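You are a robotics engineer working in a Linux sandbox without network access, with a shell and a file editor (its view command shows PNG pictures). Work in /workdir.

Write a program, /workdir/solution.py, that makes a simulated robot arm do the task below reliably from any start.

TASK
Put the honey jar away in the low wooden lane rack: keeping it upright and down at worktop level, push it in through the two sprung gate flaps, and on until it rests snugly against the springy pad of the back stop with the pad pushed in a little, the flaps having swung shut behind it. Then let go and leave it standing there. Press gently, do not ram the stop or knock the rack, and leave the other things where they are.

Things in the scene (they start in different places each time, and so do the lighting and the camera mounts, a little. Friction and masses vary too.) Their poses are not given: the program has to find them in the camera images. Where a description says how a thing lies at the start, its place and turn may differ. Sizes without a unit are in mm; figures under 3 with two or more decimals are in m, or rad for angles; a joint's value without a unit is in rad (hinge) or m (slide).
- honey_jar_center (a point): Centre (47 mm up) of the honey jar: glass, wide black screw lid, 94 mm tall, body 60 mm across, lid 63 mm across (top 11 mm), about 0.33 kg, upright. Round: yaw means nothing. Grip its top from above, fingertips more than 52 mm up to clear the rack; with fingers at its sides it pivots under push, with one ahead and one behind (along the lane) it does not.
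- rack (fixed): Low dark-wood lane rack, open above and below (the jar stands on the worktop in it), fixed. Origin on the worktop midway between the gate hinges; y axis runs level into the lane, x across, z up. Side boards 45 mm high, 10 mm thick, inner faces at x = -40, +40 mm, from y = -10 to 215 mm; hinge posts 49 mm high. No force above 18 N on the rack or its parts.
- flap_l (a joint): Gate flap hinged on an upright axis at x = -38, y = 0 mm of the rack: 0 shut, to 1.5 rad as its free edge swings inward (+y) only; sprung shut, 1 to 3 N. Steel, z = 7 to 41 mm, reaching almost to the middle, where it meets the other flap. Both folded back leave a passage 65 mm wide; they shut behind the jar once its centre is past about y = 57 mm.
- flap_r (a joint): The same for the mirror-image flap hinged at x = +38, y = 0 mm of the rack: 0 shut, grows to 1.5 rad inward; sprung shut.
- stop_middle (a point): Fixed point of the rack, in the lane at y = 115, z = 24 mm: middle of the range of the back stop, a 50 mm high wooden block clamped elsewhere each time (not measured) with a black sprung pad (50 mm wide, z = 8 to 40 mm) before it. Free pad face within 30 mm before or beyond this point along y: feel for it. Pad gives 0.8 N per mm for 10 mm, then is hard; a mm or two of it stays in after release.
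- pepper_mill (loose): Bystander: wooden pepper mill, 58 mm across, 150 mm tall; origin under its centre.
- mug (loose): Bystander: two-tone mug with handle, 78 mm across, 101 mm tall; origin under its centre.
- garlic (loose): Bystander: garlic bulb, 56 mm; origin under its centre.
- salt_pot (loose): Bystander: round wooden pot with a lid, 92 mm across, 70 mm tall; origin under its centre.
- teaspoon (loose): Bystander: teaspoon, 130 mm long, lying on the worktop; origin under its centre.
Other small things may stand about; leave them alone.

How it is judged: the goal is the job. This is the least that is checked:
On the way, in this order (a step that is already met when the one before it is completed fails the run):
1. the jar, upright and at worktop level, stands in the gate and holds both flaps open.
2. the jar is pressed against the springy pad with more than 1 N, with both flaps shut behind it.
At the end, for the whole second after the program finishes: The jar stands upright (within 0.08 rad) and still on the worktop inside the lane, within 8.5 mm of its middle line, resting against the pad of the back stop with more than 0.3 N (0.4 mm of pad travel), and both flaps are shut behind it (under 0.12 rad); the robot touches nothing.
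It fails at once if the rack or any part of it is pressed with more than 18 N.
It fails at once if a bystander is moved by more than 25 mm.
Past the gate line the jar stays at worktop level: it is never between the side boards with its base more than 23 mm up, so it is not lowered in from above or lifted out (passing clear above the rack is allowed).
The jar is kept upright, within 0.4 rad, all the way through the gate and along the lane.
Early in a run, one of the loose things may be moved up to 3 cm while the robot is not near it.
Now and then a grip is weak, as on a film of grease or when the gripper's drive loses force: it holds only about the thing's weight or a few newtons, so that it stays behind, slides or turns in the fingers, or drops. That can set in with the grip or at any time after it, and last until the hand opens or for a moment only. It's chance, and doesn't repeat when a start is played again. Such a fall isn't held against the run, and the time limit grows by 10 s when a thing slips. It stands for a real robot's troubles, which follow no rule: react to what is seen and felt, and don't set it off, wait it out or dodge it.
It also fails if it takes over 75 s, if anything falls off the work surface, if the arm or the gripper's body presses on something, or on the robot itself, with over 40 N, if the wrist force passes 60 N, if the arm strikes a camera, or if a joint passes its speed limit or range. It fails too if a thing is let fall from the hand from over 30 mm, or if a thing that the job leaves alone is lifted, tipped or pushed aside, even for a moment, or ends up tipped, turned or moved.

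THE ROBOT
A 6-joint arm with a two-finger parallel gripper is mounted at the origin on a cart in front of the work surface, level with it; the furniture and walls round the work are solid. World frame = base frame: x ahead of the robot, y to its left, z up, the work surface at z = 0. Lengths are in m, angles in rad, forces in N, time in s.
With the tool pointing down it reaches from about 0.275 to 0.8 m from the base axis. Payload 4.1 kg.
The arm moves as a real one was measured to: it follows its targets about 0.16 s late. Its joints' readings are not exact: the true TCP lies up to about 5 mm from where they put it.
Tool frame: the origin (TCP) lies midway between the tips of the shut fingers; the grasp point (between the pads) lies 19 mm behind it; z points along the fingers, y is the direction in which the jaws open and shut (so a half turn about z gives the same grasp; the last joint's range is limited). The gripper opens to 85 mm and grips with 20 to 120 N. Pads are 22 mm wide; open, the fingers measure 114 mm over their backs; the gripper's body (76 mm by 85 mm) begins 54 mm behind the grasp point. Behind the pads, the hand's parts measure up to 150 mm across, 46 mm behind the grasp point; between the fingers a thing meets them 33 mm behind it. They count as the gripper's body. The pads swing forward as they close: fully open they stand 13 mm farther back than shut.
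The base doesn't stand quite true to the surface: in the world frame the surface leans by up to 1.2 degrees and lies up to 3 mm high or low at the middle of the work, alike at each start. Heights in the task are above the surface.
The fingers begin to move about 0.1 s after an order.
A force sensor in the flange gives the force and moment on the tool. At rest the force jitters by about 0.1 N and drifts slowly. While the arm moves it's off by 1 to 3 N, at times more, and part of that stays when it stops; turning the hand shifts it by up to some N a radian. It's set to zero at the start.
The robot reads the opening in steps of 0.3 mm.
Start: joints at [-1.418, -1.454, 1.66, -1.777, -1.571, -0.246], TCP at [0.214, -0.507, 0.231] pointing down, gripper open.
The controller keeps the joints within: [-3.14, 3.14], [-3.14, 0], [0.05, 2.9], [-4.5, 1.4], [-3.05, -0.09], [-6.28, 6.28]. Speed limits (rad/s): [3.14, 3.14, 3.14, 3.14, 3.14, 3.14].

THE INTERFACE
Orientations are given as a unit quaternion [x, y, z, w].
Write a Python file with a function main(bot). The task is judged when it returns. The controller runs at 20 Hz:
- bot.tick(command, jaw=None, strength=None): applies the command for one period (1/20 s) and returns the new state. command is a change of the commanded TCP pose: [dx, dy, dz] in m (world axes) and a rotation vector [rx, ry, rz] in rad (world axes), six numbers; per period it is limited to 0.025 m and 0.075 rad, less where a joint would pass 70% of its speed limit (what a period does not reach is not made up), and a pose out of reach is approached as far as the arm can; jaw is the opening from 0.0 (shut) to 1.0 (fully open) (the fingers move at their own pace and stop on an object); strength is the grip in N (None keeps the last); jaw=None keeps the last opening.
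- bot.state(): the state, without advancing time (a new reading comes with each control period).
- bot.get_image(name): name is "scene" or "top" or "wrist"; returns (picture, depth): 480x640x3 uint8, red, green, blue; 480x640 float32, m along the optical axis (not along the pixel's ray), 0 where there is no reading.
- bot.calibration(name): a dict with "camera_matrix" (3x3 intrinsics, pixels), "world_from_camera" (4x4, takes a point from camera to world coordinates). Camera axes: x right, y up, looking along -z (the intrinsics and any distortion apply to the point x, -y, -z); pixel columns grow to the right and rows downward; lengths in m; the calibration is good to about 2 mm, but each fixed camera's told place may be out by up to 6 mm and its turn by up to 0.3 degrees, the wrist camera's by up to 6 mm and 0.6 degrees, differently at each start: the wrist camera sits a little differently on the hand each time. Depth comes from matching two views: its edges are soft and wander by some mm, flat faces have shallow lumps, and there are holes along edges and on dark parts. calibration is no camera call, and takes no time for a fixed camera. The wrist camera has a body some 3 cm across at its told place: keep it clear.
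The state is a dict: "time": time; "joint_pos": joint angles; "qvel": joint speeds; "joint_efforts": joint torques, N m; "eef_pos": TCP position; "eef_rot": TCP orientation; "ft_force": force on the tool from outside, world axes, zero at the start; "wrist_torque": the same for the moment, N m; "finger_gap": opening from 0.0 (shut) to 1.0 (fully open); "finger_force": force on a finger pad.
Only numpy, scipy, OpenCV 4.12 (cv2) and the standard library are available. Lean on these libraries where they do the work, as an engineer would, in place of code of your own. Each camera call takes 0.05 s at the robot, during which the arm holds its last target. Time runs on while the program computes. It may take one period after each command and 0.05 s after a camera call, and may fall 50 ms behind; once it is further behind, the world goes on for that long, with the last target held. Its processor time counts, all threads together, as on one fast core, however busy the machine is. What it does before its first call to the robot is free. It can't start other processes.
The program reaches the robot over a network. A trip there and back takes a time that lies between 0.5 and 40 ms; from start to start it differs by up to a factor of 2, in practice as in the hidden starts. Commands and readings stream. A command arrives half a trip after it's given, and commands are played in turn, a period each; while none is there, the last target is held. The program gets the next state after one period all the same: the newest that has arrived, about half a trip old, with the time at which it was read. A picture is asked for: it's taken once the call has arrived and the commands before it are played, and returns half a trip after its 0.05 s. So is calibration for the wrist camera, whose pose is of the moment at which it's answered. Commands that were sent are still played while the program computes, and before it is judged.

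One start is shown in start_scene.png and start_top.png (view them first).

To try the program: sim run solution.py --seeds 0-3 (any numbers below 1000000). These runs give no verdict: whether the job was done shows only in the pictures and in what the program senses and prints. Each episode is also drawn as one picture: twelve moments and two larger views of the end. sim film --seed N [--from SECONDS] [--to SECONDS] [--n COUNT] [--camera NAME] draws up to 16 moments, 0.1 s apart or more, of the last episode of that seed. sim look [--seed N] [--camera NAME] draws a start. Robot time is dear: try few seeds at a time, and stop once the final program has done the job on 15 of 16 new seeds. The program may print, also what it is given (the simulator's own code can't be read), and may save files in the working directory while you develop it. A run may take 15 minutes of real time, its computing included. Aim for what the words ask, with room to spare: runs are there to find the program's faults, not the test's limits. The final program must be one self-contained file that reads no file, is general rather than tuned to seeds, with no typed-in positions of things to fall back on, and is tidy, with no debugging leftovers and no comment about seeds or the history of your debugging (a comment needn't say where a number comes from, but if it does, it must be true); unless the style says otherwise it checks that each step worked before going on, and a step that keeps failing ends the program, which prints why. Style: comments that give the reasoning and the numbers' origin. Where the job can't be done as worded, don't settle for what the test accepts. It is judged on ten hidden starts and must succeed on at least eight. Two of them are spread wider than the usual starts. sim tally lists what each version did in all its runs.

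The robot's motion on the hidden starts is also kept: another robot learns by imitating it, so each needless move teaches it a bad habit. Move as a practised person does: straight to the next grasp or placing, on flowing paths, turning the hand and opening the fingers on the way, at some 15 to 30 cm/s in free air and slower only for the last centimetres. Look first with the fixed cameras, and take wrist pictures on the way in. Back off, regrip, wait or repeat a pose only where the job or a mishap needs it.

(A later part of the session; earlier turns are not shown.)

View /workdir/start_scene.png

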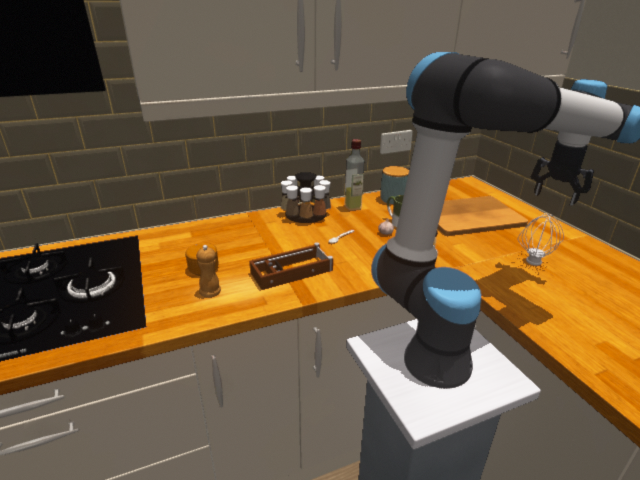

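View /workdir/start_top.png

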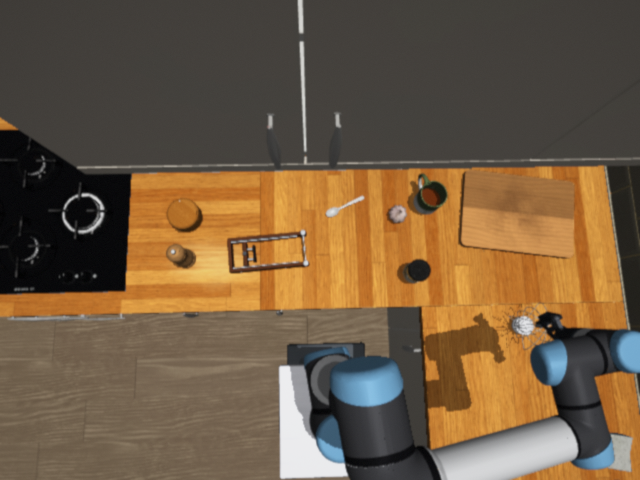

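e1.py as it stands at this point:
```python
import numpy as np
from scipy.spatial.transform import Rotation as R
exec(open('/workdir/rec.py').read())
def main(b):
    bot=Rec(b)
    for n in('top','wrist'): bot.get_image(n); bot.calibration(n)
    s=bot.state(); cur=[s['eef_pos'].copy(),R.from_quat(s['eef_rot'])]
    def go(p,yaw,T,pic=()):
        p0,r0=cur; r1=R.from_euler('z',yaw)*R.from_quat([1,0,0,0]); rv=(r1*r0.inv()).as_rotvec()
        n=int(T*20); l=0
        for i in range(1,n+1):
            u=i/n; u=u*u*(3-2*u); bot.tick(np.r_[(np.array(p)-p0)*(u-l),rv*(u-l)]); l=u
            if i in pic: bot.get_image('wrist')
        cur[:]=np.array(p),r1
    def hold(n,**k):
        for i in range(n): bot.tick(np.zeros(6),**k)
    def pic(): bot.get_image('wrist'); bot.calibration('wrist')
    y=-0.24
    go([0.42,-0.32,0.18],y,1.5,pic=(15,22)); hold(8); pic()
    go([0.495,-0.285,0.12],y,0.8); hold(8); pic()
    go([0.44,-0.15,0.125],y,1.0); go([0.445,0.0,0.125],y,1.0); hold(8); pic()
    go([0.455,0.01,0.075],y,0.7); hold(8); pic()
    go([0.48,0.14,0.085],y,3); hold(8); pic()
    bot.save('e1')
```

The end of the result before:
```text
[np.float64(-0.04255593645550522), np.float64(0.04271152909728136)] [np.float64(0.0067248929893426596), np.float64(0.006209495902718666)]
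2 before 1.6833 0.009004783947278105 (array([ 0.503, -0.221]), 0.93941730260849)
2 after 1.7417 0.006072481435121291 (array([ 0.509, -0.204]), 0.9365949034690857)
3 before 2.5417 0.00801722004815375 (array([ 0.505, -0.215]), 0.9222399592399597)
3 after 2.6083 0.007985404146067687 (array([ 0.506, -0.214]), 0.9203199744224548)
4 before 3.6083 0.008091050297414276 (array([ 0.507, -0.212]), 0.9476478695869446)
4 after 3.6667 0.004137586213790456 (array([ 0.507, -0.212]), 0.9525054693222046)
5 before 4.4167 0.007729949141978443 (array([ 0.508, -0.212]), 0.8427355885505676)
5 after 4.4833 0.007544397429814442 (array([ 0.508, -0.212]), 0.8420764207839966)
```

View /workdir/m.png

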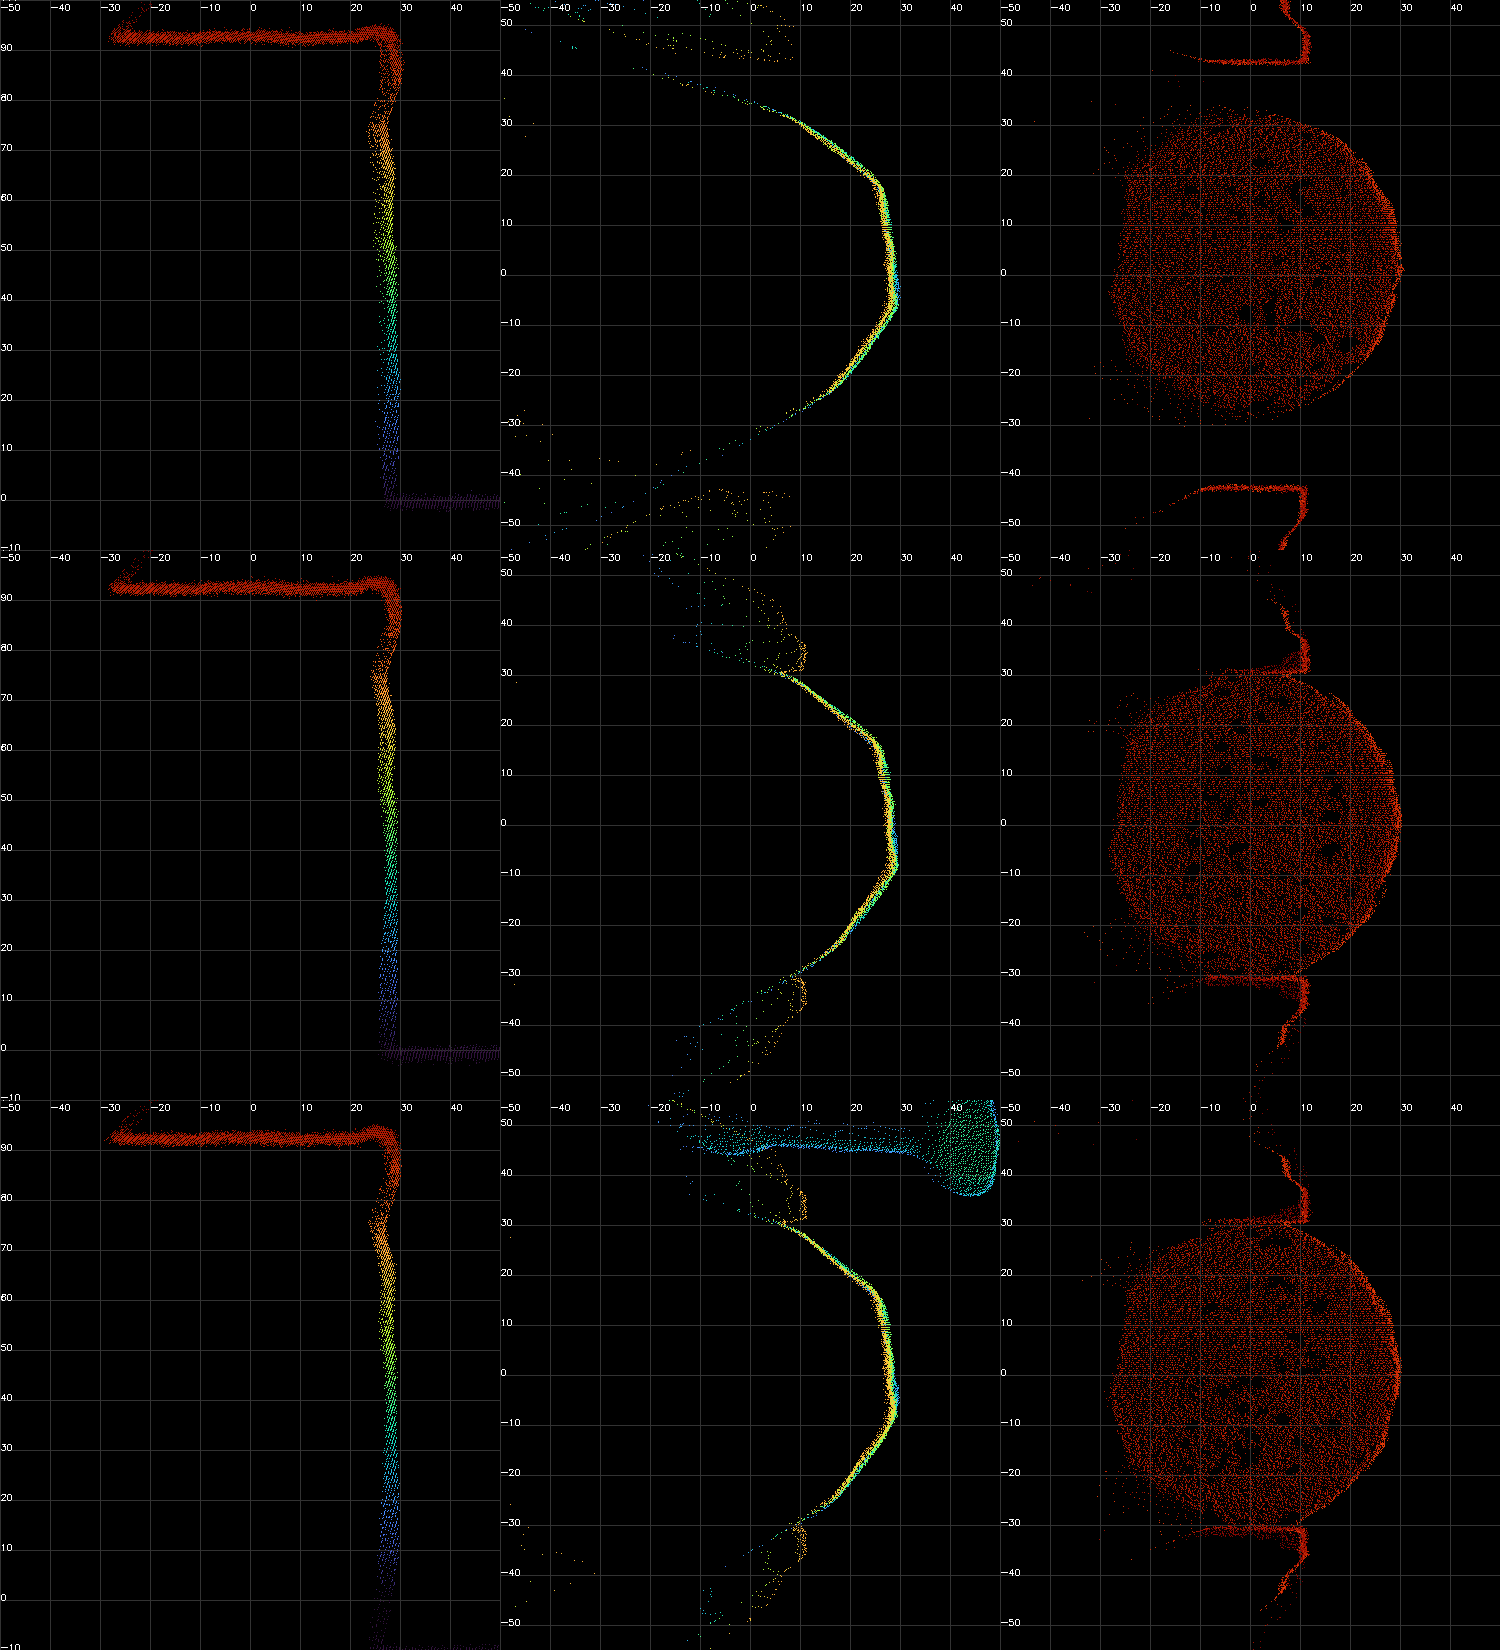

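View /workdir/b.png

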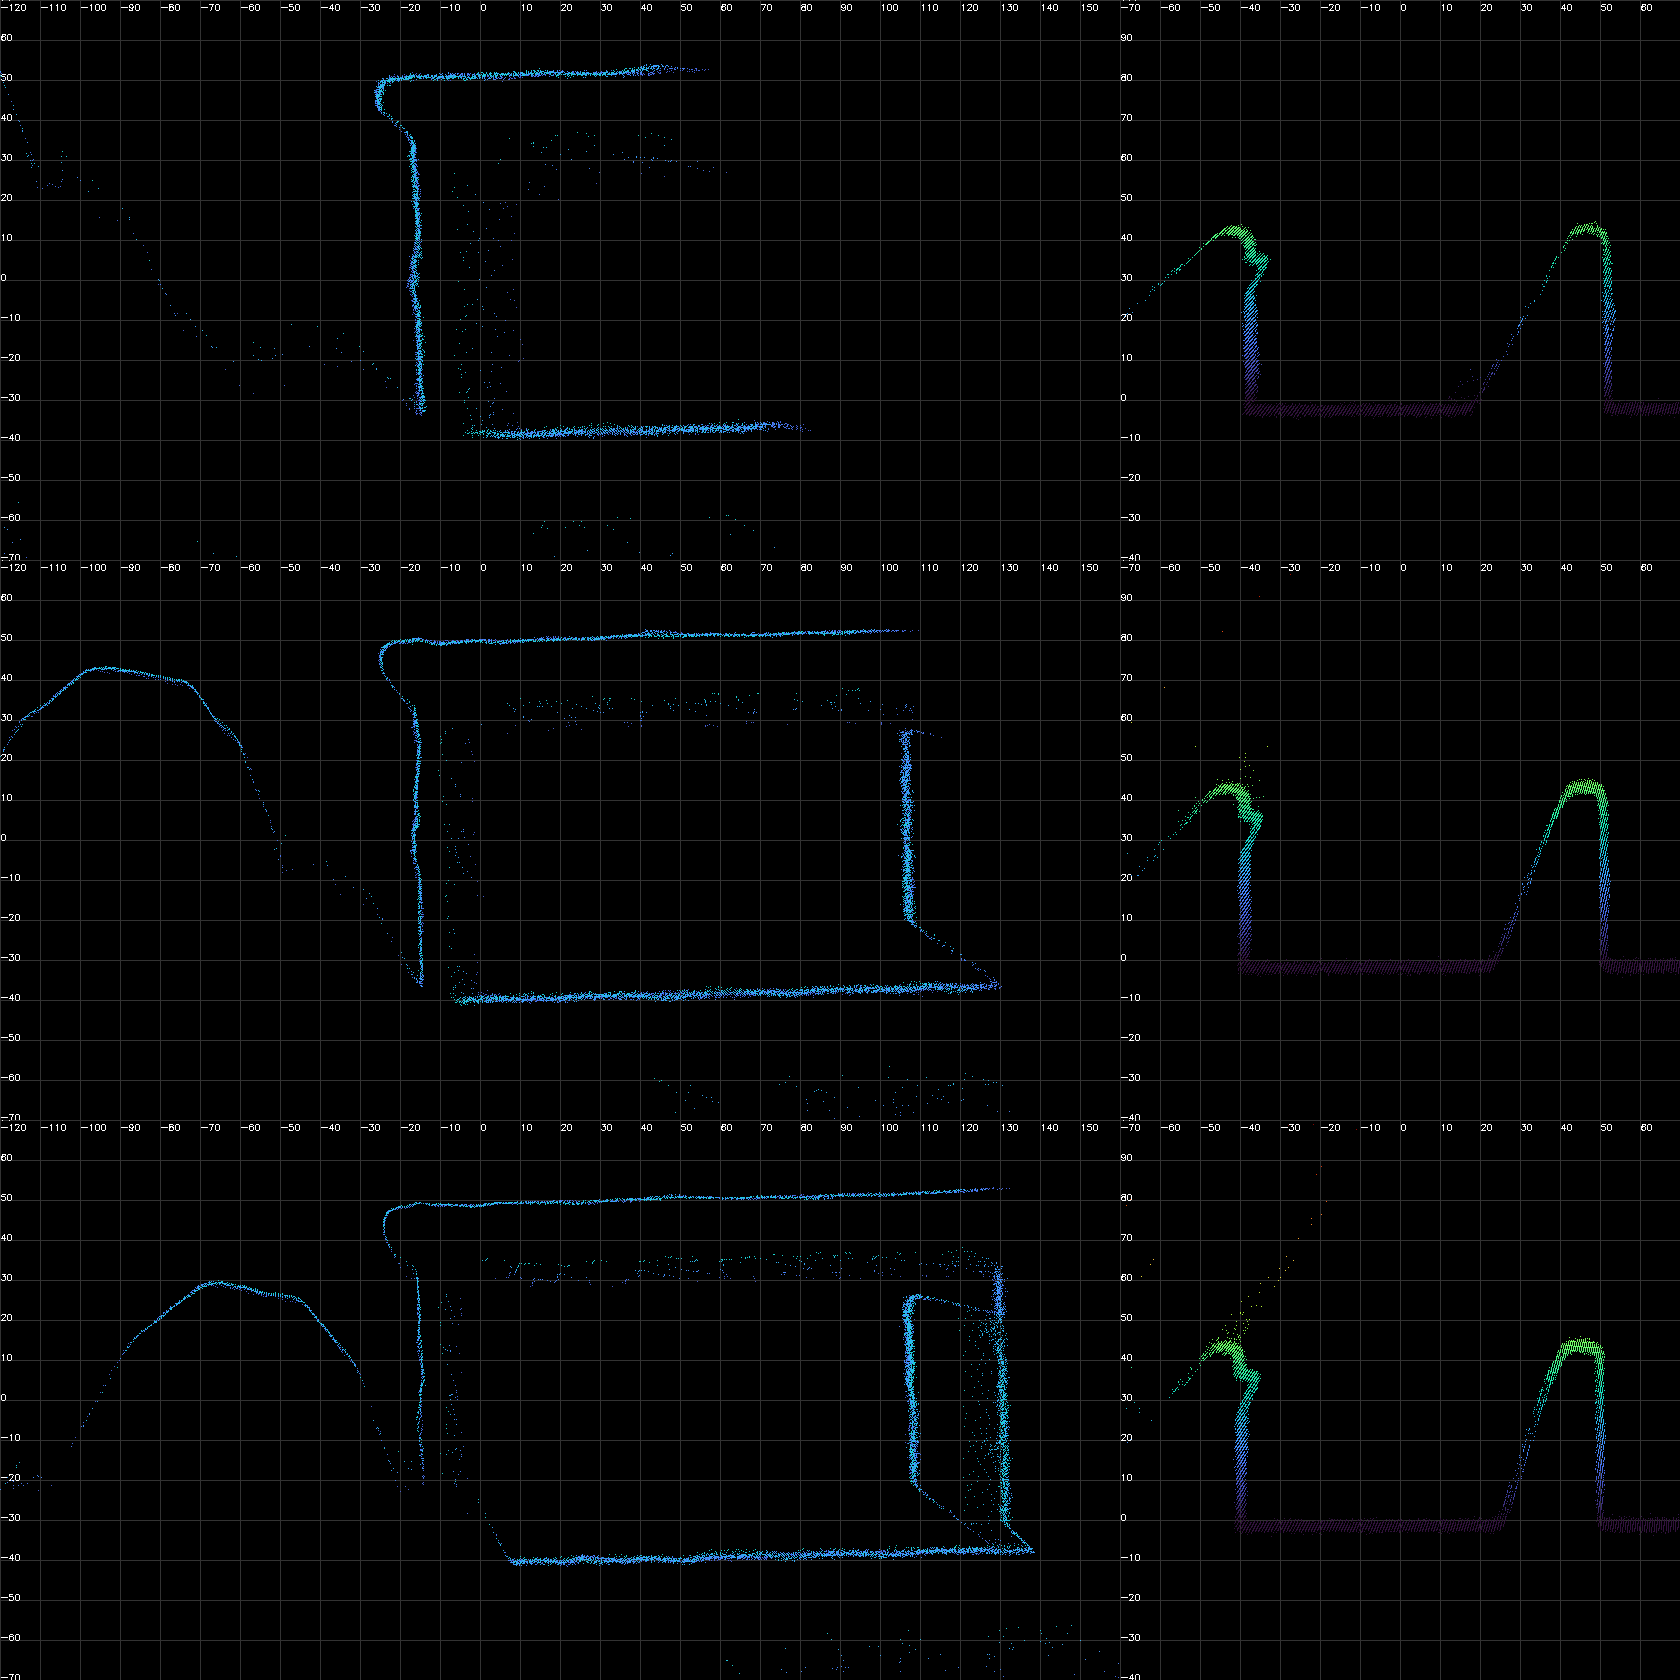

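```bash
cd /workdir; cat > solution.py <<'E'
"""Put the honey jar away in the lane rack.

The top camera gives the worktop's plane and rough places of jar and rack. The
wrist camera refines both on the way in. The jar is gripped from above with one
finger ahead and one behind, carried just clear of the worktop, pushed through
the gate and pressed a few mm into the pad, which is confirmed by feel. It is set
down and the fingers are eased open, so that the pad cannot flick it away.

Frames: "surface" is the base frame levelled onto the worktop (z = height above
it); "rack" is as in the task; "hand" has its origin at the TCP, z up, y along the
jaws' travel and x towards the wrist camera. Units are m, rad, N and s.
"""
from collections import deque, namedtuple

import cv2
import numpy as np
from scipy.ndimage import gaussian_filter1d
from scipy.optimize import least_squares
from scipy.spatial import cKDTree
from scipy.spatial.transform import Rotation as Rot

cv2.setNumThreads(1)  # the processor time of all threads counts

# Given in the task.
DT = 0.05
FULL_GAP = 0.085
JAR_H, JAR_R, LID_R = 0.094, 0.030, 0.0315
JAR_WEIGHT = 0.33 * 9.81
BOARD_H, BOARD_IN, BOARD_OUT = 0.045, 0.040, 0.050
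RACK_FRONT, RACK_BACK = -0.010, 0.215
PAD_NEAR, PAD_FAR = 0.115 - 0.030, 0.115 + 0.030
PAD_RATE = 800.0
FLAPS_FREE = 0.057

# Heights of the TCP over the worktop. Holding the jar, the fingertips stand about
# 6 mm above the TCP: 62 mm clears the rack's 52 by more than the wrist camera's
# 6 mm error, and the lid stays some 14 mm short of the palm.
GRASP_Z = 0.056
# The open fingertips are 13 mm higher still, so 34 mm over the lid. The wrist then
# tops out near 0.45 m, below the wall cupboards, which were measured at 0.465 m.
ABOVE_Z = 0.115

# Heights of the jar's base over the worktop.
CARRY_LIFT = 0.007  # covers 0.3 degrees of camera tilt over the way, three times
LANE_LIFT = 0.0025  # no worktop friction to mask the pad, yet at worktop level

ENTRY_Y = -0.055  # lined up here, 25 mm before the jar meets the flaps
PRESS = 0.004  # 3.2 N: well above both the 1 N asked and the sensor's noise
FORCE_GUARD = 9.0  # half the rack's limit, as the arm stops 0.16 s late
GRIP = 60.0  # mid-range; pad friction then far exceeds the flaps' and pad's forces

REACH_SPEED, CARRY_SPEED, LANE_SPEED, FEEL_SPEED = 0.28, 0.20, 0.06, 0.012
ACCEL = 0.7
TRIES = 5

POINT_DOWN = Rot.from_euler("x", np.pi)  # tool frame from hand frame, and back


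class Abort(Exception):
    """The job cannot go on."""


class Mishap(Exception):
    """A step went wrong in a way that a fresh grip can put right."""


# ---------------------------------------------------------------- geometry

def pose(rot, pos):
    T = np.eye(4)
    T[:3, :3], T[:3, 3] = rot.as_matrix(), pos
    return T


def apply(T, p):
    return np.asarray(p, float) @ T[:3, :3].T + T[:3, 3]


def local(T, p):
    return (np.asarray(p, float) - T[:3, 3]) @ T[:3, :3]


def grid(centre, half, cell):
    x, y = (np.arange(c - h, c + h, cell) for c, h in zip(centre, half))
    return np.meshgrid(x, y, indexing="ij")


def crop(p, low, high):
    return p[np.all((p > low) & (p < high), axis=1)]


def mode(values, width):
    """Middle and head count of the densest window: finds a face among stray points."""
    if len(values) == 0:
        return np.nan, 0
    v = np.sort(values)
    count = np.searchsorted(v, v + width) - np.arange(len(v))
    i = np.argmax(count)
    return np.median(v[i:i + count[i]]), count[i]


def fit_plane(p, bands):
    """z = w . (x, y, 1), fitted to the points within ever narrower bands round it."""
    A = np.c_[p[:, :2], np.ones(len(p))]
    w = np.array([0.0, 0.0, mode(p[:, 2], bands[0])[0]])
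    for band in bands:
        near = np.abs(A @ w - p[:, 2]) < band
        w = np.linalg.lstsq(A[near], p[near, 2], rcond=None)[0]
    return w


def arc_length(points):
    return np.r_[0.0, np.cumsum(np.linalg.norm(np.diff(points, axis=0), axis=1))]


def resample(points):
    """The same path with a point about every mm."""
    points = np.asarray(points, float)
    s = arc_length(points)
    at = np.linspace(0.0, s[-1], max(int(s[-1] / 0.001), 2) + 1)
    return np.column_stack([np.interp(at, s, c) for c in points.T])


def rounded(corners, mm):
    """A path through the corners, blurred over so many mm; its ends stay put."""
    n = 4 * mm
    padded = np.pad(resample(corners), ((n, n), (0, 0)), "reflect", reflect_type="odd")
    return gaussian_filter1d(padded, mm, axis=0)[n:-n]


# ---------------------------------------------------------------- seeing

class View:
    """One picture, with the pose T of its camera and that of the hand."""

    def __init__(self, rgb, depth, K, T, hand=None):
        self.rgb, self.depth, self.K, self.T, self.hand = rgb, depth, K, T, hand

    def points(self, step, mask=True):
        v, u = np.nonzero(((self.depth > 0) & mask)[::step, ::step])
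        u, v, K = u * step, v * step, self.K
        z = self.depth[v, u]
        return apply(self.T, np.c_[(u - K[0, 2]) / K[0, 0] * z, (K[1, 2] - v) / K[1, 1] * z, -z])

    def plan(self, x, y, z):
        """Brightness and height (NaN in holes) seen towards each point of a level grid."""
        c = local(self.T, np.dstack(np.broadcast_arrays(x, y, z)))
        u = (self.K[0, 2] - self.K[0, 0] * c[..., 0] / c[..., 2]).astype(np.float32)
        v = (self.K[1, 2] + self.K[1, 1] * c[..., 1] / c[..., 2]).astype(np.float32)
        d = cv2.remap(self.depth, u, v, cv2.INTER_NEAREST)
        height = self.T[2, 3] + (z - self.T[2, 3]) * d / -c[..., 2]
        colour = cv2.remap(self.rgb, u, v, cv2.INTER_LINEAR, borderValue=(255, 255, 255))
        return colour.max(axis=2), np.where(d > 0, height, np.nan)

    def floor(self, xy):
        """Height at which this picture shows the worktop at xy."""
        p = crop(self.points(6) - [*xy[:2], 0], (-0.15, -0.15, -0.03), (0.15, 0.15, 0.03))
        if len(p) < 100:
            raise Abort("the wrist camera does not see the worktop")
        return fit_plane(p, (0.005, 0.003, 0.002))[2]


def find_surface(top):
    """Pose of the surface frame, from the worktop within the arm's reach."""
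    p = top.points(4)
    p = p[(p[:, 0] > 0.275) & (np.hypot(p[:, 0], p[:, 1]) < 0.8) & (np.abs(p[:, 2]) < 0.03)]
    w = fit_plane(p, (0.02, 0.01, 0.005, 0.004))
    return pose(Rot.from_rotvec([w[1], -w[0], 0.0]), [0.0, 0.0, w[2]])


def finger_offset(view):
    """The wrist camera's mounting error, from where it shows the open fingers.

    The view is in the tool frame. The pads' inner faces must lie evenly about
    y = 0, and their sides (pads are 22 mm wide) at x = 11 mm.
    """
    p = crop(view.points(1), (-0.025, -0.07, -0.043), (0.025, 0.07, -0.025))
    faces, sides = [], []
    for sign in (-1, 1):
        finger = p[p[:, 1] * sign > 0.025]
        face, _ = mode(finger[:, 1], 0.001)
        behind = (finger[:, 1] - face) * sign
        faces.append(face)
        sides.append(mode(finger[(behind > 0.0015) & (behind < 0.0055), 0], 0.0015)[0])
    offset = np.array([np.mean(sides) - 0.011, np.mean(faces), 0.0])
    # Beyond what the told 6 mm and 0.6 degrees allow, it is a misreading.
    return offset if np.linalg.norm(offset) < 0.011 else np.zeros(3)


def best_match(image, inside, outside):
    """Where the image best fills one mask and leaves the other empty (score up to 1)."""
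    kernel = (inside / inside.sum() - outside / outside.sum()).astype(np.float32)
    scores = cv2.filter2D(image.astype(np.float32), -1, kernel, borderType=cv2.BORDER_CONSTANT)
    _, score, _, (j, i) = cv2.minMaxLoc(scores)
    return score, (i, j)


def find_lid(view, centre, half, cell, floor):
    """The jar's xy or None. Its lid is the only dark, full disc 94 mm up."""
    x, y = grid(centre, half, cell)
    bright, height = view.plan(x, y, floor + JAR_H)
    # The black lid leaves holes in the depth, so holes count as lid.
    lid = (bright < 120) & ~(np.abs(height - floor - JAR_H) > 0.012)
    n = int(0.044 / cell)
    r = np.hypot(*np.mgrid[-n:n + 1, -n:n + 1]) * cell
    score, at = best_match(lid, r < LID_R, (r >= LID_R) & (r < n * cell))
    return np.array([x[at], y[at]]) if score > 0.55 else None


def find_rack(top, centre, half):
    """The rack's pose or None: its U of boards is matched at every heading."""
    cell, middle = 0.004, (RACK_FRONT + RACK_BACK) / 2
    x, y = grid(centre, half, cell)
    _, height = top.plan(x, y, BOARD_H)
    raised = (height > 0.02) & (height < 0.06)
    kx, ky = np.mgrid[-34:35, -34:35] * cell

    def match(yaw):
        a = np.abs(kx * np.cos(yaw) + ky * np.sin(yaw))
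        b = ky * np.cos(yaw) - kx * np.sin(yaw) + middle
        whole = (a < BOARD_OUT) & (b > RACK_FRONT) & (b < RACK_BACK)
        wood = whole & ((a > BOARD_IN) | (b > RACK_BACK - 0.01))
        # The lane is always bare up to the pad's range: this tells gate from back.
        bare = (a < 0.03) & (b > 0.012) & (b < PAD_NEAR - 0.01)
        beside = (a > 0.056) & (a < 0.066) & (b > 0) & (b < 0.2)
        return *best_match(raised, wood, bare | beside), yaw

    _, _, yaw = max(map(match, np.radians(np.arange(-180, 180, 6))))
    score, at, yaw = max(map(match, yaw + np.radians(np.arange(-4, 4.1, 1))))
    turn = Rot.from_euler("z", yaw)
    return pose(turn, [x[at], y[at], 0.0] - turn.apply([0, middle, 0])) if score > 0.5 else None


def refine_rack(view, rack):
    """The rack's pose corrected by a wrist picture from before the shut gate, or None.

    Depth smears at edges but is good on faces turned to the camera: the far board's
    inner face, the near board's outer face and the front of the flaps. They are
    taken between 10 and 28 mm up, below the steel rails on the boards.
    """
    rack = rack.copy()
    rack[2, 3] = view.floor(rack[:3, 3])
    side = np.sign(view.hand[:3, 0] @ rack[:3, 0])
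    p = crop(local(rack, view.points(2)), (-0.08, -0.03, 0.010), (0.08, 0.2, 0.028))
    boards = p[p[:, 1] > 0.025]
    x = boards[:, 0] * side
    far, count = mode(x[np.abs(x + BOARD_IN) < 0.025], 0.004)
    if count < 40:
        return None
    error = boards[:, 0] - side * np.where(x > far + BOARD_IN, BOARD_OUT, -BOARD_IN)
    A = np.c_[np.ones(len(x)), boards[:, 1]]
    w = np.array([side * (far + BOARD_IN), 0.0])
    for band in (0.004, 0.002, 0.0015):
        near = np.abs(A @ w - error) < band
        if np.ptp(boards[near, 1]) > 0.04:  # a shorter piece tells no heading
            w = np.linalg.lstsq(A[near], error[near], rcond=None)[0]
    front, count = mode(p[(np.abs(p[:, 0] - w[0]) < 0.028) & (p[:, 1] < 0.025), 1], 0.003)
    dy = front + 0.001 if count > 25 else 0.0  # the thin flaps' face is just before y = 0
    return rack @ pose(Rot.from_euler("z", -w[1]), [w[0], dy, 0.0])


def find_pad(view, rack):
    """The y of the pad's face in the rack frame, or None."""
    p = crop(local(rack, view.points(2)),
             (-0.018, PAD_NEAR - 0.008, 0.013), (0.018, PAD_FAR + 0.008, 0.035))
    face, count = mode(p[:, 1], 0.003)
    if count < 30:
        return None
    # The block's face shows some 24 mm behind the pad's; of two faces take the first.
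    before, count = mode(p[p[:, 1] < face - 0.012, 1], 0.003)
    return before if count >= 30 else face


def find_clutter(view, floor, least):
    """Points on things that stand on the worktop or lie flat on it."""
    kernel = np.ones((3, 3), np.uint8)
    # Smeared depth edges hang in the air; they would pass for things.
    solid = cv2.morphologyEx(view.depth, cv2.MORPH_GRADIENT, kernel) < least
    raised = view.points(3, solid) - [0, 0, floor]
    raised = raised[(raised[:, 2] > least) & (raised[:, 2] < 0.2)]
    # A teaspoon is too flat for the depth, but it is pale against the wood.
    pale = cv2.inRange(cv2.cvtColor(view.rgb, cv2.COLOR_RGB2HSV), (0, 0, 110), (180, 50, 255))
    flat = view.points(2, pale > 0) - [0, 0, floor]
    flat = flat[np.abs(flat[:, 2]) < 0.015]
    flat[:, 2] = 0.012
    return np.vstack([raised, flat])


# The jar as the hand frame sees it: the middle of its body, the height of its lid
# and the lid's slope along x and y.
Held = namedtuple("Held", "xy lid slope")


def jar_in_hand(view, low):
    """Measure the jar between the fingers from its lid and its side; None if it is gone.

    The side is used from the height low (over the jar's base) upwards.
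    """
    p = crop(local(view.hand, view.points(2)), (-0.03, -0.035, -0.08), (0.06, 0.035, 0.05))
    top = crop(p, (-0.015, -0.015, 0.005), (0.02, 0.015, 0.05))
    if len(top) < 150:
        return None
    w = fit_plane(top, (0.006, 0.003, 0.002))
    base = w[2] - JAR_H
    body = crop(p, (0.008, -0.022, base + low), (0.038 if low > BOARD_H else 0.05, 0.022, base + low + 0.025))
    if len(body) < 20:
        return None
    fit = least_squares(lambda c: np.linalg.norm(body[:, :2] - c, axis=1) - JAR_R,
                        [np.median(body[:, 0]) - JAR_R, 0.0], loss="soft_l1", f_scale=0.001)
    return Held(fit.x, w[2], w[:2])


def flaps_shut(view, rack):
    """Whether steel is seen across the gate line on both sides of the middle."""
    p = crop(local(rack, view.points(2)), (-0.025, -0.012, 0.02), (0.025, 0.02, 0.044))
    halves = [mode(p[p[:, 0] * sign > 0, 1], 0.003) for sign in (-1, 1)]
    print("flaps", halves)
    # A half that a finger hides is not judged. 5 mm covers the reading's error.
    return all(y < 0.005 for y, count in halves if count >= 25)


# ---------------------------------------------------------------- moving

class Stroke:
    """Runs along a path, slowing for bends and for its end."""

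    def __init__(self, points, top_speed, end_speed=0.0):
        self.top_speed, self.end_speed, self.speed = top_speed, end_speed, 0.0
        self._lay(points)

    def _lay(self, points):
        self.points = resample(points)
        self.s = arc_length(self.points)
        self.at = 0.0
        ds = max(self.s[-1] / (len(self.s) - 1), 1e-6)
        bend = np.linalg.norm(np.gradient(np.gradient(self.points, axis=0), axis=0), axis=1) / ds ** 2
        squared = np.minimum(self.top_speed ** 2, ACCEL / np.maximum(gaussian_filter1d(bend, 3), 1e-6))
        squared[-1] = self.end_speed ** 2
        # Braking is gentler than starting, which makes the last centimetres slow.
        self.limit = np.sqrt(np.maximum(
            np.minimum.accumulate((squared + ACCEL * self.s)[::-1])[::-1] - ACCEL * self.s, 0.0))

    @property
    def left(self):
        return self.s[-1] - self.at

    def _point(self):
        return np.array([np.interp(self.at, self.s, c) for c in self.points.T])

    def advance(self):
        limit = np.interp(self.at + self.speed * DT / 2, self.s, self.limit)
        self.speed = max(min(self.speed + ACCEL * DT, limit), 0.02)
        self.at = min(self.at + self.speed * DT, self.s[-1])
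        return self._point()

    def steer(self, end, within):
        """Move the path's end, blending the change in over the next stretch."""
        ahead = self.s > self.at
        u = np.clip((self.s[ahead] - self.at) / min(within, self.left), 0.0, 1.0)[:, None]
        shifted = self.points[ahead] + u * u * (3 - 2 * u) * (end - self.points[-1])
        self._lay(np.vstack([self._point(), shifted]))


class Arm:
    """The robot and its wrist camera, in the surface frame."""

    def __init__(self, bot, surface, picture, calibration):
        self.bot, self.surface = bot, surface
        self.level = Rot.from_matrix(surface[:3, :3])
        self.forces, self.torques = deque(maxlen=3), deque(maxlen=3)
        self._read(bot.state())
        self.target, self.target_rot, self.goal_rot = self.pos, self.rot, self.rot
        self.velocity, self.turn = np.zeros(3), 0.0
        self.K = np.asarray(calibration["camera_matrix"])
        tool = surface @ pose(self.rot, self.pos)
        self.mount = np.linalg.inv(tool) @ calibration["world_from_camera"]
        self.mount[:3, 3] -= finger_offset(View(*picture, self.K, self.mount))

    def _read(self, state):
        self.time = state["time"]
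        self.pos = local(self.surface, state["eef_pos"])
        self.rot = self.level.inv() * Rot.from_quat(state["eef_rot"])
        self.gap = state["finger_gap"] * FULL_GAP
        self.squeeze = state["finger_force"]
        self.forces.append(self.level.inv().apply(state["ft_force"]))
        self.torques.append(self.level.inv().apply(state["wrist_torque"]))

    @property
    def force(self):
        return np.mean(self.forces, axis=0)

    def step(self, target, gap=None):
        """One period: go to the target, and turn on towards goal_rot."""
        error = (self.goal_rot * self.target_rot.inv()).as_rotvec()
        angle = np.linalg.norm(error)
        # Ramped up and down, and below the controller's 0.075 rad a period.
        self.turn = min(angle, self.turn + 0.012, 0.07, np.sqrt(0.012 * angle))
        turn = error * self.turn / max(angle, 1e-9)
        move = target - self.target
        self.target, self.velocity = np.array(target), move / DT
        self.target_rot = Rot.from_rotvec(turn) * self.target_rot
        jaw = None if gap is None else min(gap / FULL_GAP, 1.0)
        self._read(self.bot.tick(self.level.apply([move, turn]).ravel(), jaw, GRIP))

    def hold(self, periods, gap=None):
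        for _ in range(periods):
            self.step(self.target, gap)

    def glide(self, corners, speed):
        stroke = Stroke(rounded([self.target, *corners], 6), speed)
        while stroke.left > 0:
            self.step(stroke.advance())

    def look(self):
        """A wrist picture; its pose is the arm's of 0.05 s before the call returned."""
        self._read(self.bot.state())
        time, pos, rot = self.time, self.pos, self.rot
        picture = self.bot.get_image("wrist")
        self._read(self.bot.state())
        u = np.clip(1 - DT / max(self.time - time, DT), 0.0, 1.0)
        pos = pos + u * (self.pos - pos)
        rot = Rot.from_rotvec(u * (self.rot * rot.inv()).as_rotvec()) * rot
        return View(*picture, self.K, pose(rot, pos) @ self.mount, pose(rot * POINT_DOWN, pos))


# ---------------------------------------------------------------- the job

class Job:
    def __init__(self, bot):
        picture, told = bot.get_image("top"), bot.calibration("top")
        top = View(*picture, np.asarray(told["camera_matrix"]), np.asarray(told["world_from_camera"]))
        surface = find_surface(top)
        top.T = np.linalg.inv(surface) @ top.T
        self.arm = Arm(bot, surface, bot.get_image("wrist"), bot.calibration("wrist"))

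        workspace = (0.5, 0.0), (0.3, 0.65)  # middle and half size of the reach ahead
        self.jar = find_lid(top, *workspace, 0.002, 0.0)
        self.rack = find_rack(top, *workspace)
        if self.jar is None or self.rack is None:
            raise Abort(f"the top camera does not show the {'jar' if self.jar is None else 'rack'}")
        self.clutter = self.bystanders(find_clutter(top, 0.0, 0.015))
        self.floor = 0.0  # the worktop's height near the hand, as the wrist camera has it
        self.pad = None
        self.aim_hand()

    def aim_hand(self):
        """Jaws along the lane, with the camera on the side away from the base as at the start."""
        heading = Rot.from_matrix(self.rack[:3, :3])
        if self.rack[:3, 0] @ self.rack[:3, 3] < 0:
            heading = heading * Rot.from_euler("z", np.pi)
        self.arm.goal_rot = heading * POINT_DOWN

    def bystanders(self, points):
        """Leave out what belongs to the jar or the rack."""
        in_rack = local(self.rack, points)
        rack = (np.abs(in_rack[:, 0]) < BOARD_OUT + 0.025) & (in_rack[:, 1] > RACK_FRONT - 0.025)
        return points[~rack & (np.linalg.norm(points[:, :2] - self.jar, axis=1) > LID_R + 0.015)]

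    def lane_position(self, tcp):
        """Where the held jar's base is in the rack frame, for a position of the TCP."""
        return local(self.rack, tcp + self.base)

    def tcp_for(self, x, y, lift):
        return apply(self.rack, [x, y, lift]) - self.base

    @property
    def base(self):
        """From the TCP to the middle of the held jar's base."""
        return (self.arm.goal_rot * POINT_DOWN).apply([*self.held.xy, -self.grip_z])

    # ---- picking up

    def spot_jar(self, reach):
        """Look for the jar within reach of where it was last seen."""
        view = self.arm.look()
        self.floor = view.floor(self.jar)
        jar = find_lid(view, self.jar, (reach + 0.045,) * 2, 0.001, self.floor)
        if jar is not None:
            self.jar = jar
        return jar is not None

    def reach(self):
        """One sweep to above the jar and down round it, steered by two wrist pictures."""
        arm = self.arm
        above = np.r_[self.jar, self.floor + ABOVE_Z]
        # Level at first, to get clear of what stands under the hand; then in at a
        # shallow slope, to be low before the cupboards overhang.
        level = arm.target + 0.4 * (above - arm.target) * [1, 1, 0]
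        drop = ABOVE_Z - GRASP_Z
        stroke = Stroke(rounded([arm.target, level, above, above - [0, 0, drop]], 12), REACH_SPEED)
        for left, blend in ((drop + 0.10, 0.09), (drop + 0.012, 0.03)):
            while stroke.left > left:
                arm.step(stroke.advance(), FULL_GAP)
            # 50 mm: the 30 that the jar may have been moved, and the top camera's error.
            seen = self.spot_jar(0.05)
            stroke.steer(np.r_[self.jar, self.floor + GRASP_Z], blend)
        if not seen:
            raise Mishap("the jar is not under the hand")
        while stroke.left > 0:
            arm.step(stroke.advance())

    def grip(self):
        """Close on the jar, and note how it sits in the hand while it still stands."""
        arm = self.arm
        arm.hold(1)
        arm.hold(3, 0.0)  # the arm's lag runs out while the fingers start
        self.empty = arm.force
        for _ in range(15):
            gap = arm.gap
            arm.hold(1)
            if arm.gap < FULL_GAP - 0.01 and abs(arm.gap - gap) < 0.0005:
                break
        view = arm.look()
        self.held = jar_in_hand(view, self.lowest_seen())
        if abs(arm.gap - 2 * LID_R) > 0.005 or self.held is None:
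            raise Mishap(f"the fingers closed to {arm.gap * 1000:.0f} mm, not on the lid")
        self.floor = view.floor(arm.pos)
        self.grip_z = view.hand[2, 3] - self.floor
        self.grip_gap, self.grip_squeeze, self.gripped = arm.gap, arm.squeeze, self.held
        self.loaded = self.empty[2] - JAR_WEIGHT
        print("grip", arm.time, self.held, self.grip_z, arm.gap, arm.squeeze)
        return view

    def lowest_seen(self):
        """From how high up the jar's side is in clear view: the rack hides its foot."""
        y = local(self.rack, self.arm.pos)[1]
        return BOARD_H + 0.004 if y > -0.04 else 0.015

    # ---- watching the grip

    def check_grip(self):
        """Take a wrist picture and make sure that the jar sits as it was gripped."""
        view = self.arm.look()
        held = jar_in_hand(view, self.lowest_seen())
        print("check", round(self.arm.time, 2), held)
        if held is None:
            raise Mishap("the jar has left the fingers")
        sunk = self.gripped.lid - held.lid
        tilt = np.linalg.norm(held.slope - self.gripped.slope)
        shift = np.linalg.norm(held.xy - self.gripped.xy)
        # Each limit is a few times the scatter between pictures of a firm grip.
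        if sunk > 0.0018 or tilt > 0.05 or shift > 0.004:
            raise Mishap(f"the jar slipped: {sunk * 1000:.1f} mm down, "
                         f"{shift * 1000:.1f} mm aside, {tilt:.2f} rad of tilt")
        self.held = held
        return view

    def feel_grip(self):
        """Each period: fingers giving way are a slip; lost weight calls for a look."""
        arm = self.arm
        if abs(arm.gap - self.grip_gap) > 0.002 or arm.squeeze < GRIP / 4:
            raise Mishap("the grip gave way")
        if arm.pos[2] - self.floor - self.grip_z < 0.0015:
            return  # not lifted yet
        if arm.force[2] > self.loaded + 0.6 * JAR_WEIGHT:
            self.check_grip()
            self.loaded = arm.force[2]  # it sits well: the sensor has drifted
        self.loaded += 0.05 * (arm.force[2] - self.loaded)

    # ---- carrying

    def plan_carry(self, view):
        """A low curve that ends along the lane; round what is in the way, or else over it."""
        near = find_clutter(view, self.floor, 0.006)
        near = self.bystanders(near[near[:, 2] < GRASP_Z - 0.005])  # higher up are the fingers
        clutter = np.vstack([self.clutter, near])
        start, end = self.arm.target + self.base, apply(self.rack, [0, ENTRY_Y, 0])
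        across, along = self.rack[:3, 0], self.rack[:3, 1]
        run_in = np.clip(0.5 * (end - start) @ along, 0.015, 0.09)
        u = np.linspace(0, 1, 60)[:, None]
        tree = cKDTree(clutter[:, :2])
        options = []
        for bulge in (0.0, -0.04, 0.04, -0.08, 0.08, -0.14, 0.14):
            first, second = start + 0.3 * (end - start) + bulge * across, end - run_in * along
            path = ((1 - u) ** 3 * start + 3 * u * (1 - u) ** 2 * first
                    + 3 * u ** 2 * (1 - u) * second + u ** 3 * end)
            under = tree.query_ball_point(path[:, :2], JAR_R + 0.012)
            need = np.array([clutter[i, 2].max(initial=0.0) for i in under])
            s = arc_length(path)
            # Ramps of 1 in 1 lead up to and down from anything that must be crossed.
            lift = CARRY_LIFT + np.max(need - np.abs(s[:, None] - s), axis=1)
            path[:, 2] = self.floor + lift
            options.append((s[-1] + 10 * lift.max() + 10 * lift.mean(), bulge, path))
        _, bulge, path = min(options, key=lambda option: option[0])
        print("carry", bulge, path[:, 2].max() - self.floor, len(near))
        if path[:, 2].max() - self.floor + self.grip_z > ABOVE_Z + 0.015:
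            raise Abort("something tall stands between the jar and the gate")
        return rounded(np.vstack([start, path]), 3) - self.base

    def update_rack(self, view):
        rack = refine_rack(view, self.rack)
        if rack is not None:
            print("rack", local(self.rack, rack[:3, 3]), np.degrees(rack[:3, 1] @ self.rack[:3, 0]))
            self.rack, self.floor = rack, rack[2, 3]
            self.aim_hand()
        return rack is not None

    def carry(self, view):
        """Lift the jar a little and bring it, still moving, to the front of the gate."""
        arm = self.arm
        self.rack[2, 3] = self.floor
        self.update_rack(view)
        path = self.plan_carry(view)
        end_lift = self.lane_position(path[-1])[2]
        stroke = Stroke(path, CARRY_SPEED, LANE_SPEED)
        looked = stroke.left < 0.08
        while stroke.left > 0:
            arm.step(stroke.advance())
            self.feel_grip()
            if not looked and stroke.left < 0.055:
                looked = True
                self.update_rack(self.check_grip())
                stroke.steer(self.tcp_for(0.0, ENTRY_Y, end_lift), stroke.left)

    # ---- in the lane

    def lane_force(self):
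        """Force on the jar across and along the lane, over the free reading."""
        return (self.arm.force - self.free) @ self.rack[:3, :2]

    def lane_step(self, speed, lift):
        """One period along the lane, closing in on its middle line and on the height."""
        x, y, z = self.lane_position(self.arm.target)
        x += np.clip(0.5 * (self.give - x), -0.002, 0.002)
        z += np.clip(0.5 * (lift - z), -0.002, 0.002)
        self.arm.step(self.tcp_for(x, y + speed * DT, z))
        self.feel_grip()
        force = self.lane_force()
        if np.linalg.norm(force) > FORCE_GUARD:
            raise Mishap(f"the jar is caught in the rack ({np.linalg.norm(force):.0f} N)")
        # Uneven flaps and noise make up to 3 N sideways; more is the wall, so yield to it.
        self.give += 0.0001 * (force[0] - np.clip(force[0], -3.0, 3.0))

    def slide_to(self, y, end_speed):
        arm = self.arm
        while (left := y - self.lane_position(arm.target)[1]) > 0:
            speed = min(LANE_SPEED, arm.velocity @ self.rack[:3, 1] + ACCEL * DT / 2,
                        np.sqrt(end_speed ** 2 + 0.3 * left))
            self.lane_step(speed, LANE_LIFT)

    def push(self):
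        """Through the gate and on to just short of the pad."""
        arm = self.arm
        self.give = 0.0
        self.free = arm.force if self.lane_position(arm.pos)[1] < -JAR_R else self.free
        if self.lane_position(arm.pos)[1] < -JAR_R:
            # The passage leaves 2.5 mm a side. Jar and boards are measured in the
            # same picture, so the errors of camera and arm cancel.
            self.slide_to(ENTRY_Y + 0.01, LANE_SPEED)
            if not self.update_rack(self.check_grip()):
                raise Abort("the wrist camera does not find the rack's boards")
            self.free = arm.force
        if self.lane_position(arm.pos)[1] < 0.02:
            self.slide_to(0.025, LANE_SPEED)
            view = self.check_grip()
            self.floor = self.rack[2, 3] = view.floor(arm.pos)
            self.pad = find_pad(view, self.rack)
            print("pad", self.pad)
        self.slide_to((self.pad or PAD_NEAR) - JAR_R - 0.003, FEEL_SPEED)

    def press(self):
        """Creep into the pad until it is felt to push back; returns that force."""
        arm = self.arm
        goal = max((self.pad or PAD_NEAR) - JAR_R + PRESS, FLAPS_FREE + 0.003)
        while self.lane_position(arm.target)[1] < goal:
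            self.lane_step(FEEL_SPEED, 0.0015)
        for _ in range(4):
            self.lane_step(0.0, 0.0015)
        print("felt", self.lane_force(), self.lane_position(arm.pos), arm.time)
        self.check_grip()
        return -self.lane_force()[1]

    def set_down(self, depth):
        """Lower the jar, by at most depth, until the worktop takes its weight."""
        arm = self.arm
        before, lowest = arm.force[2], arm.target[2] - depth
        while arm.target[2] > lowest:
            # 5 mm/s: the contact was measured to be stiff, over 10 N per mm.
            arm.step(arm.target - [0, 0, 0.005 * DT])
            if arm.forces[-1][2] > before + 0.6 * JAR_WEIGHT:
                arm.step(np.r_[arm.target[:2], arm.pos[2]])  # take back the lag's overrun
                return True
        return False

    def let_go(self):
        """Ease the fingers apart so that the jar follows them and is not flicked; then open."""
        arm = self.arm
        gap = arm.gap
        for opened in np.arange(0.001, 0.0095, 0.001):
            arm.hold(1, gap + opened)
        arm.hold(4, FULL_GAP)

    def run(self):
        arm = self.arm
        self.reach()
        view = self.grip()
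        self.carry(view)
        self.push()
        felt = self.press()
        print("down", self.set_down(0.005), arm.time)
        self.let_go()
        view = arm.look()
        print("after", jar_in_hand(view, self.lowest_seen()), flaps_shut(view, self.rack))
        arm.glide([np.r_[arm.target[:2], self.floor + ABOVE_Z]], REACH_SPEED)
        arm.hold(3)


def main(bot):
    try:
        Job(bot).run()
    except (Abort, Mishap) as why:
        print(f"Stopped: {why}")
E
cat > dev.py <<'E'
exec(open('/workdir/rec.py').read())
exec(open('/workdir/solution.py').read())
np.set_printoptions(precision=4,suppress=True,legacy='1.25')
_main=main
def main(b):
    bot=Rec(b)
    try: _main(bot)
    finally:
        for _ in range(10): bot.tick(np.zeros(6))
        bot.get_image('wrist'); bot.save('d')
E
sim run dev.py --seeds 0-1
```

```text
seed 0: ran (12.86 s, 0.3 s of it while the program computed)
  peaks (forces smoothed over 0.04 s; joint_speed as a share of its limit): {'wrist_N': 8.93, 'joint_speed': 0.29}
  printed:
    grip 3.325 Held(xy=array([-0.0014,  0.    ]), lid=0.03738509684001189, slope=array([0.009, 0.001])) 0.05602800350316165 0.06151053864168618 64.68387762084603
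    carry 0.0 0.007000000000000001 6254
    check 4.88 Held(xy=array([-0.0013,  0.0002]), lid=0.03734589825239894, slope=array([0.0088, 0.0036]))
    rack [ 0.0032 -0.0019 -0.0001] 0.13780184095593564
    check 5.6 Held(xy=array([-0.0012,  0.0002]), lid=0.03729844560168922, slope=array([0.0079, 0.0022]))
    rack [-0.0012  0.0006 -0.0003] 0.37802569710729367
    check 6.82 Held(xy=array([-0.0019,  0.0002]), lid=0.03732548519889137, slope=array([0.0132, 0.0035]))
    pad 0.135223287909223
    felt [-0.8524 -3.8317] [-0.0001  0.1086  0.0013] 8.9667
    check 9.03 Held(xy=array([-0.002 ,  0.0002]), lid=0.03731222420509559, slope=array([0.0079, 0.0004]))
    down True 9.425
    flaps [(0.0023263609956057493, 258), (0.002423607671365521, 322)]
    after Held(xy=array([-0.0023, -0.0052]), lid=0.037229462305446395, slope=array([0.0141, 0.0057])) True
    saved d 293128
seed 1: ran (11.9 s, 0.28 s of it while the program computed)
  peaks (forces smoothed over 0.04 s; joint_speed as a share of its limit): {'wrist_N': 9.8, 'joint_speed': 0.31}
  printed:
    grip 3.7 Held(xy=array([-0.0012, -0.001 ]), lid=0.03678680732899722, slope=array([-0.0032, -0.0076])) 0.05625175753539853 0.06151053864168618 63.14509597797496
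    carry 0.0 0.006999999999999999 1360
    check 4.37 Held(xy=array([-0.0013, -0.0011]), lid=0.036663601969867406, slope=array([ 0.001 , -0.0079]))
    rack [ 0.0061 -0.0132 -0.001 ] 1.9223320618666804
    check 5.03 Held(xy=array([-0.0011, -0.001 ]), lid=0.036657898243070565, slope=array([-0.0004, -0.0073]))
    rack [-0.001  -0.0004  0.0003] -0.34441286996325127
    check 6.25 Held(xy=array([-0.002 , -0.0008]), lid=0.03666854362500926, slope=array([-0.0047, -0.011 ]))
    pad 0.10472306531941429
    felt [ 0.0671 -2.7415] [-0.0001  0.0784  0.0013] 7.9
    check 7.97 Held(xy=array([-0.0019, -0.0007]), lid=0.03669241703413034, slope=array([-0.003, -0.012]))
    down True 8.4667
    flaps [(0.003134298647724118, 148), (0.002638120624533319, 243)]
    after Held(xy=array([-0.0016, -0.005 ]), lid=0.0365479502397721, slope=array([ 0.0036, -0.0053])) True
    saved d 292923
seed 0 drawn, picture: /workdir/pics/film_11_0.png
seed 1 drawn, picture: /workdir/pics/film_11_1.png
2 run
```

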